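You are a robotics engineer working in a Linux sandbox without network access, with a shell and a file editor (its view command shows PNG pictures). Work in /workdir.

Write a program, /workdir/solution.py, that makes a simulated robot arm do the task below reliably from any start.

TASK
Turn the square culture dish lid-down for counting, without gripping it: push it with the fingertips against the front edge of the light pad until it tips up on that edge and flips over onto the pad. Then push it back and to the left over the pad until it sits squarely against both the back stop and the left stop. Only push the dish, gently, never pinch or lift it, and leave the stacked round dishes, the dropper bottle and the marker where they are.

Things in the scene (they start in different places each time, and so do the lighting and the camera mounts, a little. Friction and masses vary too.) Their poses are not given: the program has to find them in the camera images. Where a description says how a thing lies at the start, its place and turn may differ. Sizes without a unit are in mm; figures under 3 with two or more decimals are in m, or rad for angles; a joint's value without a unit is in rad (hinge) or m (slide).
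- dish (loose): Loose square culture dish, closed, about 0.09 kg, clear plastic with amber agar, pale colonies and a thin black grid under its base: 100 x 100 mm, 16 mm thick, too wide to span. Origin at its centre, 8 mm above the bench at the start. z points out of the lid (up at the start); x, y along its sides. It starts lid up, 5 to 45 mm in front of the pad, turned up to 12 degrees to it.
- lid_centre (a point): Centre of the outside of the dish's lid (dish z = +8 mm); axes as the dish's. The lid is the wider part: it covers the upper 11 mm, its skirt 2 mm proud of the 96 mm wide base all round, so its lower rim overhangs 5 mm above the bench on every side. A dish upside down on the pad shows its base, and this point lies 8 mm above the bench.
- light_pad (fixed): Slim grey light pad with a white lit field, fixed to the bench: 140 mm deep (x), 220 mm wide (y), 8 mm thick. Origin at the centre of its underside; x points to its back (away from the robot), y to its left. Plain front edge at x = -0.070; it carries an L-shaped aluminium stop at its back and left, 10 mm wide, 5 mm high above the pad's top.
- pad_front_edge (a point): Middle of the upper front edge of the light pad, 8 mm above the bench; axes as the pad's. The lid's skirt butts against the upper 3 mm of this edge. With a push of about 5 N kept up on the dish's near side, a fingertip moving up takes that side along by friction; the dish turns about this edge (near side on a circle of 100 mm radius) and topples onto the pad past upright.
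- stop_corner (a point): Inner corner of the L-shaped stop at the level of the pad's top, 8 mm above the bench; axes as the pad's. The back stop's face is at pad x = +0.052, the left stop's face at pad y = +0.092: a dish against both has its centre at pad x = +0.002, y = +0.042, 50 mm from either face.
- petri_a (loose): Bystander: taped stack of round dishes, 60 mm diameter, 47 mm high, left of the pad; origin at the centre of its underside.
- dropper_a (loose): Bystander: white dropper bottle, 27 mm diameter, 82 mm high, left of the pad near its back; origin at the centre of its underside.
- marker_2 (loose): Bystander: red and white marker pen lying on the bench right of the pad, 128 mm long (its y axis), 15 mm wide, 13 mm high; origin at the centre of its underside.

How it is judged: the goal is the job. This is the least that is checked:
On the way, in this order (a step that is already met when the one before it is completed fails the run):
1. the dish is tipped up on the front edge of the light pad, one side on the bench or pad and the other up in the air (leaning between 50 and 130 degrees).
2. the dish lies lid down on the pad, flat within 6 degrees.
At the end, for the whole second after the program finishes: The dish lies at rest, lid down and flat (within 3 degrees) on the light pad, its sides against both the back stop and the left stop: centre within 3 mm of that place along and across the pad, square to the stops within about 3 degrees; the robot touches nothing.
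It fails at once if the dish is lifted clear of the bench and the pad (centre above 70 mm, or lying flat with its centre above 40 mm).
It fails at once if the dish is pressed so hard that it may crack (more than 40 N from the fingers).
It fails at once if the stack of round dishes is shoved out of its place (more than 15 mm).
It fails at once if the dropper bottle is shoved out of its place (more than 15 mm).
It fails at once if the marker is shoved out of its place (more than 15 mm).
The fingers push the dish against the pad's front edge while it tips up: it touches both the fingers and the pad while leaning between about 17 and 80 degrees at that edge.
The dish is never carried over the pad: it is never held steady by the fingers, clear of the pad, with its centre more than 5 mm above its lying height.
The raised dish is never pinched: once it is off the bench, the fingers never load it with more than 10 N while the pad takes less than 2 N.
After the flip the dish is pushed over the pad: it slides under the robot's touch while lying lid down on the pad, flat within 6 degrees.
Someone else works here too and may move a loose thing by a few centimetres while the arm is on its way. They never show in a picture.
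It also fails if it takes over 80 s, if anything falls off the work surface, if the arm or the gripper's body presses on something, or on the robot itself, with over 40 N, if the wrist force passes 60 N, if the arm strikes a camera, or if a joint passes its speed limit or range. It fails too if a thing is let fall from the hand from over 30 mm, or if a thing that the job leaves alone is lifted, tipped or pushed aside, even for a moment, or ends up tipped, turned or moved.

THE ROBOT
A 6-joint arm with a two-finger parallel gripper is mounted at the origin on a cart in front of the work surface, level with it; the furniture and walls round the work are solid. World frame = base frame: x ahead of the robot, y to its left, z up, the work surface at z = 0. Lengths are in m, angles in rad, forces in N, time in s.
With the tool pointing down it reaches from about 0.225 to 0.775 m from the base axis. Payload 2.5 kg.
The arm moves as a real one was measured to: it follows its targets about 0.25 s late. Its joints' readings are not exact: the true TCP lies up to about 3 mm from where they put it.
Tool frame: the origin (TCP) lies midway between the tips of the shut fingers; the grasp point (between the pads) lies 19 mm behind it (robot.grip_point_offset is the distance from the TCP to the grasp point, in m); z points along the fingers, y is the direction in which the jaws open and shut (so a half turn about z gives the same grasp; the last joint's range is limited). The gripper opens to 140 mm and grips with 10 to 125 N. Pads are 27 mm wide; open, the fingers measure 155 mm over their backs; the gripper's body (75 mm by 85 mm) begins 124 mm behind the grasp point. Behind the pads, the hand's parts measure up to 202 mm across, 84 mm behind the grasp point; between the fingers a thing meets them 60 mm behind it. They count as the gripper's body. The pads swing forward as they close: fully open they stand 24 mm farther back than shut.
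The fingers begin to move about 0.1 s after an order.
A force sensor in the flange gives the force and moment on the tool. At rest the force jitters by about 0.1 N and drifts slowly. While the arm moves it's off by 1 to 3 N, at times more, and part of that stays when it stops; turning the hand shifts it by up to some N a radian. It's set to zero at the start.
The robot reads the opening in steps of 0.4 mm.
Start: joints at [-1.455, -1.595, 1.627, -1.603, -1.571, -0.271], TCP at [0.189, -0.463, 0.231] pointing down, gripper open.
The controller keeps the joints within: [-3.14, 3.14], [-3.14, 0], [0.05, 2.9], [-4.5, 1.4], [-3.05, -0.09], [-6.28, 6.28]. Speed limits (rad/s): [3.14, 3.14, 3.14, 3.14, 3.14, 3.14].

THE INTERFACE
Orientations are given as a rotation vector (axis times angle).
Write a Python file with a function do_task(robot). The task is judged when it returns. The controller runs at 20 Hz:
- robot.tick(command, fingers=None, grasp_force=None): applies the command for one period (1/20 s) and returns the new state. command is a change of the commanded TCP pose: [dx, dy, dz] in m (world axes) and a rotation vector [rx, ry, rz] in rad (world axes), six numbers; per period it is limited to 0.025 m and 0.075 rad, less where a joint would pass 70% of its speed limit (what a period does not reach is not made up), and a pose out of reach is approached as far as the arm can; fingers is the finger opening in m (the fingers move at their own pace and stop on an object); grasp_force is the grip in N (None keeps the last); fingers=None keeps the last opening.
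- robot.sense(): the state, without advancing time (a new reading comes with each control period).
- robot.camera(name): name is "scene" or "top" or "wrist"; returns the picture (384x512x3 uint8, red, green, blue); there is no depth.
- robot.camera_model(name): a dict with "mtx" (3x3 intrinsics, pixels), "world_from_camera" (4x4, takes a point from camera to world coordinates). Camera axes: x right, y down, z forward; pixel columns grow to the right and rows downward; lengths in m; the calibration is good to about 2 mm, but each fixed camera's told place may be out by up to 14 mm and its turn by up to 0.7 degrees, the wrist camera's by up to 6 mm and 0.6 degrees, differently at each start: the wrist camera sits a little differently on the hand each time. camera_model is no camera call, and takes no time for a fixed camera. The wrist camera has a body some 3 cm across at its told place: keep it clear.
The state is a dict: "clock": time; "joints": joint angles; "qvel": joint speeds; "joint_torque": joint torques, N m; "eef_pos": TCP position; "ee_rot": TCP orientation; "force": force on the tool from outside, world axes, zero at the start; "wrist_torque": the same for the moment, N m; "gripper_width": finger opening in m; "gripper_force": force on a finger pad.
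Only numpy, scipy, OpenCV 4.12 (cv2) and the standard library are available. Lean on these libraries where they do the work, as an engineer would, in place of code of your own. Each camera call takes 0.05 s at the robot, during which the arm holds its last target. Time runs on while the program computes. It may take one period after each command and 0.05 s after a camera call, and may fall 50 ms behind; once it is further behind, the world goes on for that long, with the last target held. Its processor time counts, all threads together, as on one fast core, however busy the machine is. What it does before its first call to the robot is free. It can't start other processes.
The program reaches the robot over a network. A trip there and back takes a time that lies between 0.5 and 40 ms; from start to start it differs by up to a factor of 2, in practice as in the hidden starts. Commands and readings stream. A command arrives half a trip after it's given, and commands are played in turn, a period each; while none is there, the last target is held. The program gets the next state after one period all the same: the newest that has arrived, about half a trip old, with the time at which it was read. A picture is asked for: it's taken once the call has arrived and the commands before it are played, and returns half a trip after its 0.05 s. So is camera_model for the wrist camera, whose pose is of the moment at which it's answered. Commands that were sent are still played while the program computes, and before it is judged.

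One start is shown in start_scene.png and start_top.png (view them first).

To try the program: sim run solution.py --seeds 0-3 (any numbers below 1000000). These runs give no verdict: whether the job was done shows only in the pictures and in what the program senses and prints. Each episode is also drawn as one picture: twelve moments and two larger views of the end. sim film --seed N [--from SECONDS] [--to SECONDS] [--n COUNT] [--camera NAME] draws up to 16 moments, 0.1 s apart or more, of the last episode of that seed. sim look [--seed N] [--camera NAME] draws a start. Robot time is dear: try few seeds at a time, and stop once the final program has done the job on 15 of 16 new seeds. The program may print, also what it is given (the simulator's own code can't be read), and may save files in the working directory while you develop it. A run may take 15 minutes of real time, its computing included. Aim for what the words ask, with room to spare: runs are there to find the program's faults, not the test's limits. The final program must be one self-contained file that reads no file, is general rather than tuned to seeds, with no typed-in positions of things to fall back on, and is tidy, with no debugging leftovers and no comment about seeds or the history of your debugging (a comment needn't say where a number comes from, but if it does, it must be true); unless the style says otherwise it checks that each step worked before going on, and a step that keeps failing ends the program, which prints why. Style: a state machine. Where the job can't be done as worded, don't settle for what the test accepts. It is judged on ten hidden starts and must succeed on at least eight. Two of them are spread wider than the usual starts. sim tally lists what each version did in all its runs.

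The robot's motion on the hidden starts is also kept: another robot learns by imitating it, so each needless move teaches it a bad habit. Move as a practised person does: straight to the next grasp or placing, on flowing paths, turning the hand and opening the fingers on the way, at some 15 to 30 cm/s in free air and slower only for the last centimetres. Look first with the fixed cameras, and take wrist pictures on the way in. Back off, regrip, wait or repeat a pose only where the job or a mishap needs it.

View /workdir/start_scene.png

View /workdir/start_top.png

```bash
cd /workdir; ls -la; sim --help; sim run --help; sim film --help; sim look --help; nproc; python3 -V
```

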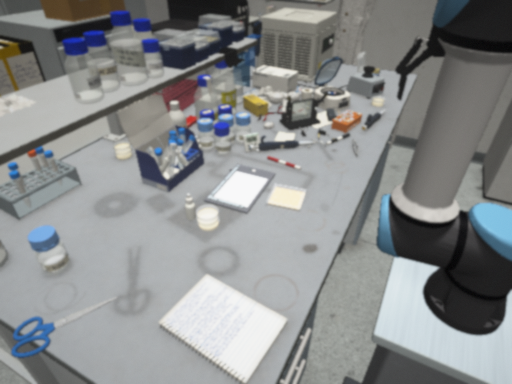

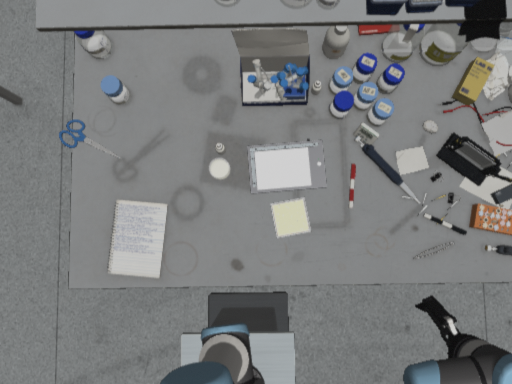

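```text
total 520
drwxr-xr-x  3 agent agent   4096 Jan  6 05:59 .
drwxr-xr-x 23 root  root    4096 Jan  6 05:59 ..
drwxr-xr-x  2 agent agent   4096 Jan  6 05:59 pics
-rw-r--r--  1 agent agent 266889 Jan  1  1970 start_scene.png
-rw-r--r--  1 agent agent 247924 Jan  1  1970 start_top.png
usage: sim [-h] {run,look,film,tally} ...

positional arguments:
  {run,look,film,tally}

options:
  -h, --help            show this help message and exit
usage: sim run [-h] [--seeds SEEDS] [--film] program

positional arguments:
  program

options:
  -h, --help     show this help message and exit
  --seeds SEEDS
  --film
usage: sim film [-h] [--seed SEED] [--from START] [--to STOP] [--n N]
                [--camera CAMERA]

options:
  -h, --help       show this help message and exit
  --seed SEED
  --from START
  --to STOP
  --n N
  --camera CAMERA
usage: sim look [-h] [--seed SEED] [--camera CAMERA]

options:
  -h, --help       show this help message and exit
  --seed SEED
  --camera CAMERA
4
Python 3.13.15
```

```bash
cd /workdir; mkdir -p dev; cat > dev/grab.py <<'E'
import numpy as np, cv2, pickle, time
def do_task(robot):
    s=robot.sense(); print(s)
    d={}
    for n in ("scene","top","wrist"):
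        d[n]=(robot.camera(n),robot.camera_model(n)); print(n,d[n][1])
    print([a for a in dir(robot) if not a.startswith('_')], robot.grip_point_offset)
    pickle.dump(d,open(f"/workdir/dev/g_{time.time_ns()}.pkl","wb"))
E
time sim run dev/grab.py --seeds 0-3; ls dev pics
```

```text
seed 0: ran (1.46 s)
  peaks (forces smoothed over 0.04 s; joint_speed as a share of its limit): {'wrist_N': 0.02, 'joint_speed': 0.0}
  printed:
    {'clock': 0.0, 'joints': array([-1.4553  , -1.5945  ,  1.6272  , -1.6035  , -1.5708  , -0.271308]), 'qvel': array([ 1.87268831e-03, -5.68212102e-04, -3.32139437e-03, -4.94174648e-04,
           -2.72749216e-03, -9.90557384e-05]), 'joint_torque': array([ 4.88590548e-02, -2.24615465e+01, -2.36899267e+01, -2.69447408e+00,
           -8.91480855e-03,  2.41219138e-02]), 'eef_pos': array([ 0.18861911, -0.46306726,  0.23119886]), 'ee_rot': array([ 2.60697891e+00, -1.75306384e+00, -6.35052942e-07]), 'force': array([0., 0., 0.]), 'wrist_torque': array([-4.54392508e-05, -6.39344776e-04,  3.86746304e-04]), 'gripper_force': 0.0, 'gripper_width': 0.140178}
    scene {'mtx': array([[345.34332495,   0.        , 254.8297459 ],
           [  0.        , 345.34332495, 192.70860737],
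           [  0.        ,   0.        ,   1.        ]]), 'world_from_camera': array([[-0.91120375, -0.22932056,  0.34222771,  0.18657856],
           [-0.41151119,  0.54527894, -0.73029406,  0.5911134 ],
           [-0.01913812, -0.80627722, -0.59122819,  0.60392947],
           [ 0.        ,  0.        ,  0.        ,  1.        ]])}
    top {'mtx': array([[472.97164646,   0.        , 260.5160286 ],
           [  0.        , 472.97164646, 188.83334139],
           [  0.        ,   0.        ,   1.        ]]), 'world_from_camera': array([[-3.01367126e-03, -9.96334138e-01,  8.54938824e-02,
             4.40886910e-01],
           [-9.99994920e-01,  2.91385454e-03, -1.29229370e-03,
            -6.87528785e-02],
           [ 1.03843959e-03, -8.54973427e-02, -9.96337857e-01,
             1.35728297e+00],
           [ 0.00000000e+00,  0.00000000e+00,  0.00000000e+00,
             1.00000000e+00]])}
    wrist {'mtx': array([[408.41400547,   0.        , 252.58723812],
           [  0.        , 408.41400547, 187.33962906],
           [  0.        ,   0.        ,   1.        ]]), 'world_from_camera': array([[-0.92650156, -0.36523413, -0.0905477 ,  0.22407947],
           [-0.3762895 ,  0.89993258,  0.22028972, -0.53547801],
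           [ 0.0010295 ,  0.23817092, -0.97122271,  0.45514148],
           [ 0.        ,  0.        ,  0.        ,  1.        ]])}
    ['MotionError', 'camera', 'camera_model', 'grip_point_offset', 'sense', 'tick'] 0.0188
seed 1: ran (1.46 s)
  peaks (forces smoothed over 0.04 s; joint_speed as a share of its limit): {'wrist_N': 0.02, 'joint_speed': 0.0}
  printed:
    {'clock': 0.0, 'joints': array([-1.4553  , -1.5945  ,  1.6272  , -1.6035  , -1.5708  , -0.271296]), 'qvel': array([ 0.00010314,  0.00067919, -0.00294398,  0.00046432,  0.0021966 ,
            0.0021337 ]), 'joint_torque': array([  0.06191695, -22.54050756, -23.66012406,  -2.68553166,
             0.05762532,   0.05611018]), 'eef_pos': array([ 0.18861911, -0.46306726,  0.23119886]), 'ee_rot': array([ 2.60696839e+00, -1.75307948e+00, -6.35004132e-07]), 'force': array([0., 0., 0.]), 'wrist_torque': array([0.00741037, 0.00493996, 0.00279231]), 'gripper_force': 0.0, 'gripper_width': 0.140178}
    scene {'mtx': array([[345.34332495,   0.        , 254.8297459 ],
           [  0.        , 345.34332495, 192.70860737],
           [  0.        ,   0.        ,   1.        ]]), 'world_from_camera': array([[-0.88686052, -0.26941633,  0.37535751,  0.20621059],
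           [-0.461988  ,  0.52894012, -0.71189145,  0.61183501],
           [-0.00674646, -0.80475909, -0.59356322,  0.59893693],
           [ 0.        ,  0.        ,  0.        ,  1.        ]])}
    top {'mtx': array([[472.97164646,   0.        , 260.5160286 ],
           [  0.        , 472.97164646, 188.83334139],
           [  0.        ,   0.        ,   1.        ]]), 'world_from_camera': array([[-1.89951654e-02, -9.97916298e-01,  6.16623468e-02,
             4.30768929e-01],
           [-9.99819570e-01,  1.89526615e-02, -1.27417001e-03,
            -7.64235984e-02],
           [ 1.02849435e-04, -6.16754241e-02, -9.98096254e-01,
             1.34644726e+00],
           [ 0.00000000e+00,  0.00000000e+00,  0.00000000e+00,
             1.00000000e+00]])}
    wrist {'mtx': array([[408.41400547,   0.        , 252.58723812],
           [  0.        , 408.41400547, 187.33962906],
           [  0.        ,   0.        ,   1.        ]]), 'world_from_camera': array([[-0.92650156, -0.36523413, -0.0905477 ,  0.22407904],
           [-0.3762895 ,  0.89993258,  0.22028972, -0.53547813],
           [ 0.0010295 ,  0.23817092, -0.97122271,  0.45514267],
           [ 0.        ,  0.        ,  0.        ,  1.        ]])}
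    ['MotionError', 'camera', 'camera_model', 'grip_point_offset', 'sense', 'tick'] 0.0188
seed 2: ran (1.46 s)
  peaks (forces smoothed over 0.04 s; joint_speed as a share of its limit): {'wrist_N': 0.02, 'joint_speed': 0.0}
  printed:
    {'clock': 0.0, 'joints': array([-1.4553  , -1.5945  ,  1.6272  , -1.6035  , -1.5708  , -0.271296]), 'qvel': array([-0.00021596, -0.00091846,  0.00086841,  0.00149408,  0.00095669,
           -0.00198063]), 'joint_torque': array([ 4.90753724e-02, -2.25935860e+01, -2.36922799e+01, -2.69567449e+00,
           -3.45097156e-03, -4.33393155e-02]), 'eef_pos': array([ 0.18861911, -0.46306726,  0.23119886]), 'ee_rot': array([ 2.60696839e+00, -1.75307948e+00, -6.35004132e-07]), 'force': array([0., 0., 0.]), 'wrist_torque': array([-0.00011376,  0.00107656,  0.00081183]), 'gripper_force': 0.0, 'gripper_width': 0.140178}
    scene {'mtx': array([[345.34332495,   0.        , 254.8297459 ],
           [  0.        , 345.34332495, 192.70860737],
           [  0.        ,   0.        ,   1.        ]]), 'world_from_camera': array([[-8.93273503e-01, -2.68389310e-01,  3.60596211e-01,
             1.79350030e-01],
           [-4.49513016e-01,  5.34600997e-01, -7.15639450e-01,
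             5.97259263e-01],
           [-7.05115535e-04, -8.01354449e-01, -5.98189393e-01,
             6.04589895e-01],
           [ 0.00000000e+00,  0.00000000e+00,  0.00000000e+00,
             1.00000000e+00]])}
    top {'mtx': array([[472.97164646,   0.        , 260.5160286 ],
           [  0.        , 472.97164646, 188.83334139],
           [  0.        ,   0.        ,   1.        ]]), 'world_from_camera': array([[-0.0306189 , -0.99577377,  0.08658572,  0.42405399],
           [-0.99950293,  0.03115369,  0.00483168, -0.08777401],
           [-0.00750873, -0.08639474, -0.99623269,  1.38425423],
           [ 0.        ,  0.        ,  0.        ,  1.        ]])}
    wrist {'mtx': array([[408.41400547,   0.        , 252.58723812],
           [  0.        , 408.41400547, 187.33962906],
           [  0.        ,   0.        ,   1.        ]]), 'world_from_camera': array([[-0.92650156, -0.36523413, -0.0905477 ,  0.22408057],
           [-0.3762895 ,  0.89993258,  0.22028972, -0.53547644],
           [ 0.0010295 ,  0.23817092, -0.97122271,  0.45514279],
           [ 0.        ,  0.        ,  0.        ,  1.        ]])}
    ['MotionError', 'camera', 'camera_model', 'grip_point_offset', 'sense', 'tick'] 0.0188
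seed 3: ran (1.46 s)
  peaks (forces smoothed over 0.04 s; joint_speed as a share of its limit): {'wrist_N': 0.02, 'joint_speed': 0.0}
  printed:
    {'clock': 0.0, 'joints': array([-1.4553  , -1.5945  ,  1.6272  , -1.6035  , -1.5708  , -0.271296]), 'qvel': array([-0.00063737,  0.00150664, -0.0004788 ,  0.00200346, -0.00109934,
           -0.00137971]), 'joint_torque': array([-1.32278795e-03, -2.26827631e+01, -2.37058456e+01, -2.62811891e+00,
            2.49639598e-02, -8.59944166e-03]), 'eef_pos': array([ 0.18861911, -0.46306726,  0.23119886]), 'ee_rot': array([ 2.60696839e+00, -1.75307948e+00, -6.35004132e-07]), 'force': array([0., 0., 0.]), 'wrist_torque': array([-0.00583377,  0.00091373,  0.00444723]), 'gripper_force': 0.0, 'gripper_width': 0.140178}
    scene {'mtx': array([[345.34332495,   0.        , 254.8297459 ],
           [  0.        , 345.34332495, 192.70860737],
           [  0.        ,   0.        ,   1.        ]]), 'world_from_camera': array([[-0.88597389, -0.28558714,  0.36536317,  0.19150608],
           [-0.46339631,  0.51510899, -0.72105935,  0.61074214],
           [ 0.01772342, -0.8081477 , -0.58871315,  0.60943302],
           [ 0.        ,  0.        ,  0.        ,  1.        ]])}
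    top {'mtx': array([[472.97164646,   0.        , 260.5160286 ],
           [  0.        , 472.97164646, 188.83334139],
           [  0.        ,   0.        ,   1.        ]]), 'world_from_camera': array([[-1.21838489e-02, -9.97532761e-01,  6.91371371e-02,
             4.38373422e-01],
           [-9.99925226e-01,  1.20822911e-02, -1.88692627e-03,
            -8.77020951e-02],
           [ 1.04693575e-03, -6.91549575e-02, -9.97605381e-01,
             1.37748346e+00],
           [ 0.00000000e+00,  0.00000000e+00,  0.00000000e+00,
             1.00000000e+00]])}
    wrist {'mtx': array([[408.41400547,   0.        , 252.58723812],
           [  0.        , 408.41400547, 187.33962906],
           [  0.        ,   0.        ,   1.        ]]), 'world_from_camera': array([[-0.92650159, -0.36523403, -0.09054781,  0.22407987],
           [-0.37628943,  0.89993259,  0.22028979, -0.53547732],
           [ 0.00102959,  0.23817103, -0.97122268,  0.45514235],
           [ 0.        ,  0.        ,  0.        ,  1.        ]])}
    ['MotionError', 'camera', 'camera_model', 'grip_point_offset', 'sense', 'tick'] 0.0188
4 run
dev:
g_1799215187840965172.pkl
g_1799215187863575513.pkl
g_1799215187944949220.pkl
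g_1799215187950204685.pkl
grab.py

pics:

real	0m5.220s
user	0m0.021s
sys	0m0.017s
```

```bash
cd /workdir; cat > dev/v.py <<'E'
import pickle,glob,cv2,numpy as np
def ortho(img,m,x0,x1,y0,y1,res,z=0):
    xs=np.arange(x1,x0,-res); ys=np.arange(y1,y0,-res)
    X,Y=np.meshgrid(xs,ys,indexing='ij'); P=np.stack([X,Y,X*0+z,X*0+1],-1)@np.linalg.inv(m['world_from_camera']).T
    uv=P[...,:3]@m['mtx'].T; uv=(uv[...,:2]/uv[...,2:]).astype('f4')
    return cv2.remap(img,uv[...,0],uv[...,1],cv2.INTER_CUBIC)
if __name__=="__main__":
    rows=[]
    for f in sorted(glob.glob('dev/g_*.pkl')):
        d=pickle.load(open(f,'rb'))
        rows.append(np.vstack([ortho(*d[n],.3,.8,-.4,.2,.001) for n in('top','scene')]))
    cv2.imwrite('dev/o.png',np.hstack(rows[:3])[...,::-1])
    cv2.imwrite('dev/w.png',d['wrist'][0][...,::-1])
E
python3 dev/v.py
```

View /workdir/dev/o.png

View /workdir/dev/w.png

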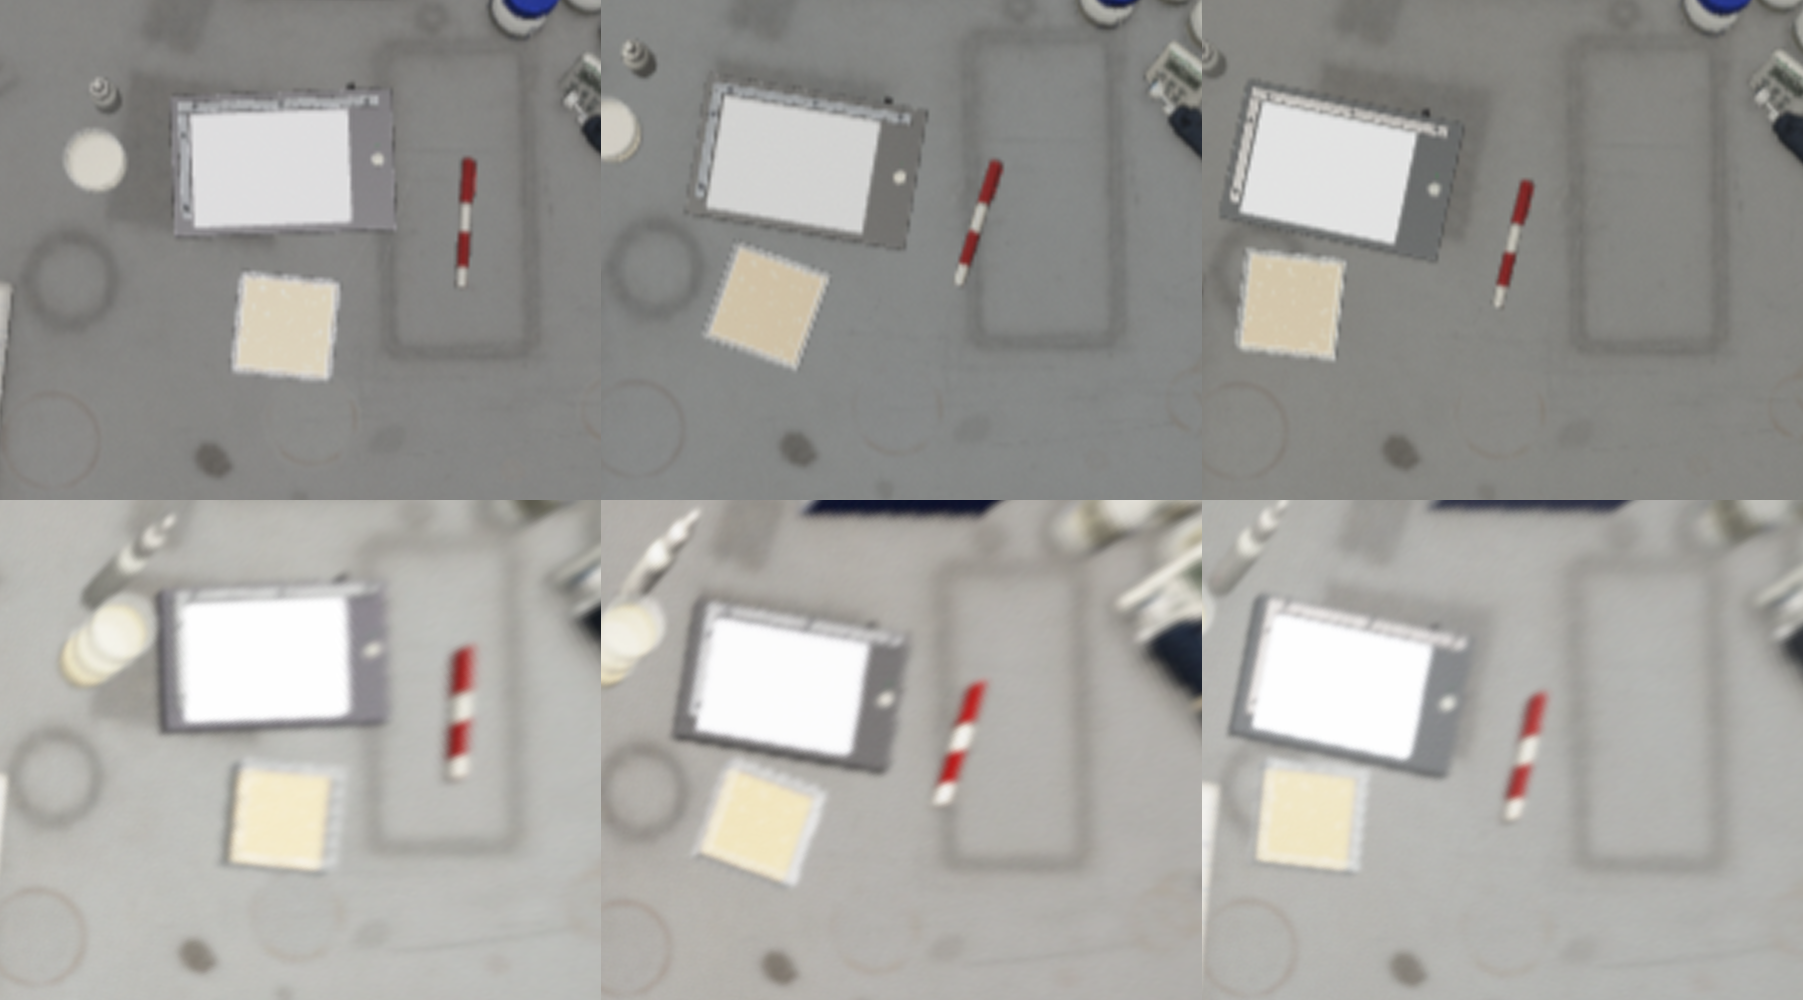

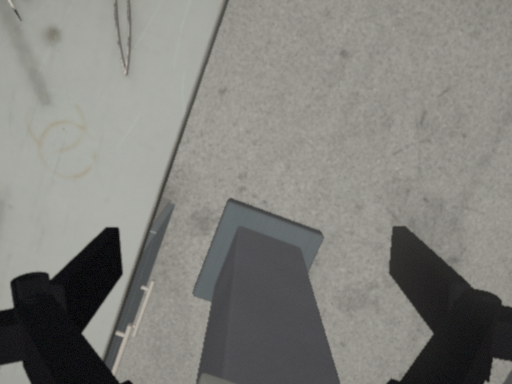

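```bash
cd /workdir; for s in 4 5 6 7 8 9 10 11 12 13 14 15 16 17 18 19; do sim look --seed $s --camera top; done; ls pics run; sim tally
```

```text
picture: /workdir/pics/look_1.png
picture: /workdir/pics/look_2.png
picture: /workdir/pics/look_3.png
picture: /workdir/pics/look_4.png
picture: /workdir/pics/look_5.png
picture: /workdir/pics/look_6.png
picture: /workdir/pics/look_7.png
picture: /workdir/pics/look_8.png
picture: /workdir/pics/look_9.png
picture: /workdir/pics/look_10.png
picture: /workdir/pics/look_11.png
picture: /workdir/pics/look_12.png
picture: /workdir/pics/look_13.png
picture: /workdir/pics/look_14.png
picture: /workdir/pics/look_15.png
picture: /workdir/pics/look_16.png
pics:
look_1.png
look_10.png
look_11.png
look_12.png
look_13.png
look_14.png
look_15.png
look_16.png
look_2.png
look_3.png
look_4.png
look_5.png
look_6.png
look_7.png
look_8.png
look_9.png
version 1, dev/grab.py: 4 runs, on seeds 0-3; peak wrist force 0 N, highest fall 0 mm, largest shift of a thing to be left alone 0 mm
The program as it stands hasn't run.
ls: cannot access 'run': No such file or directory
```

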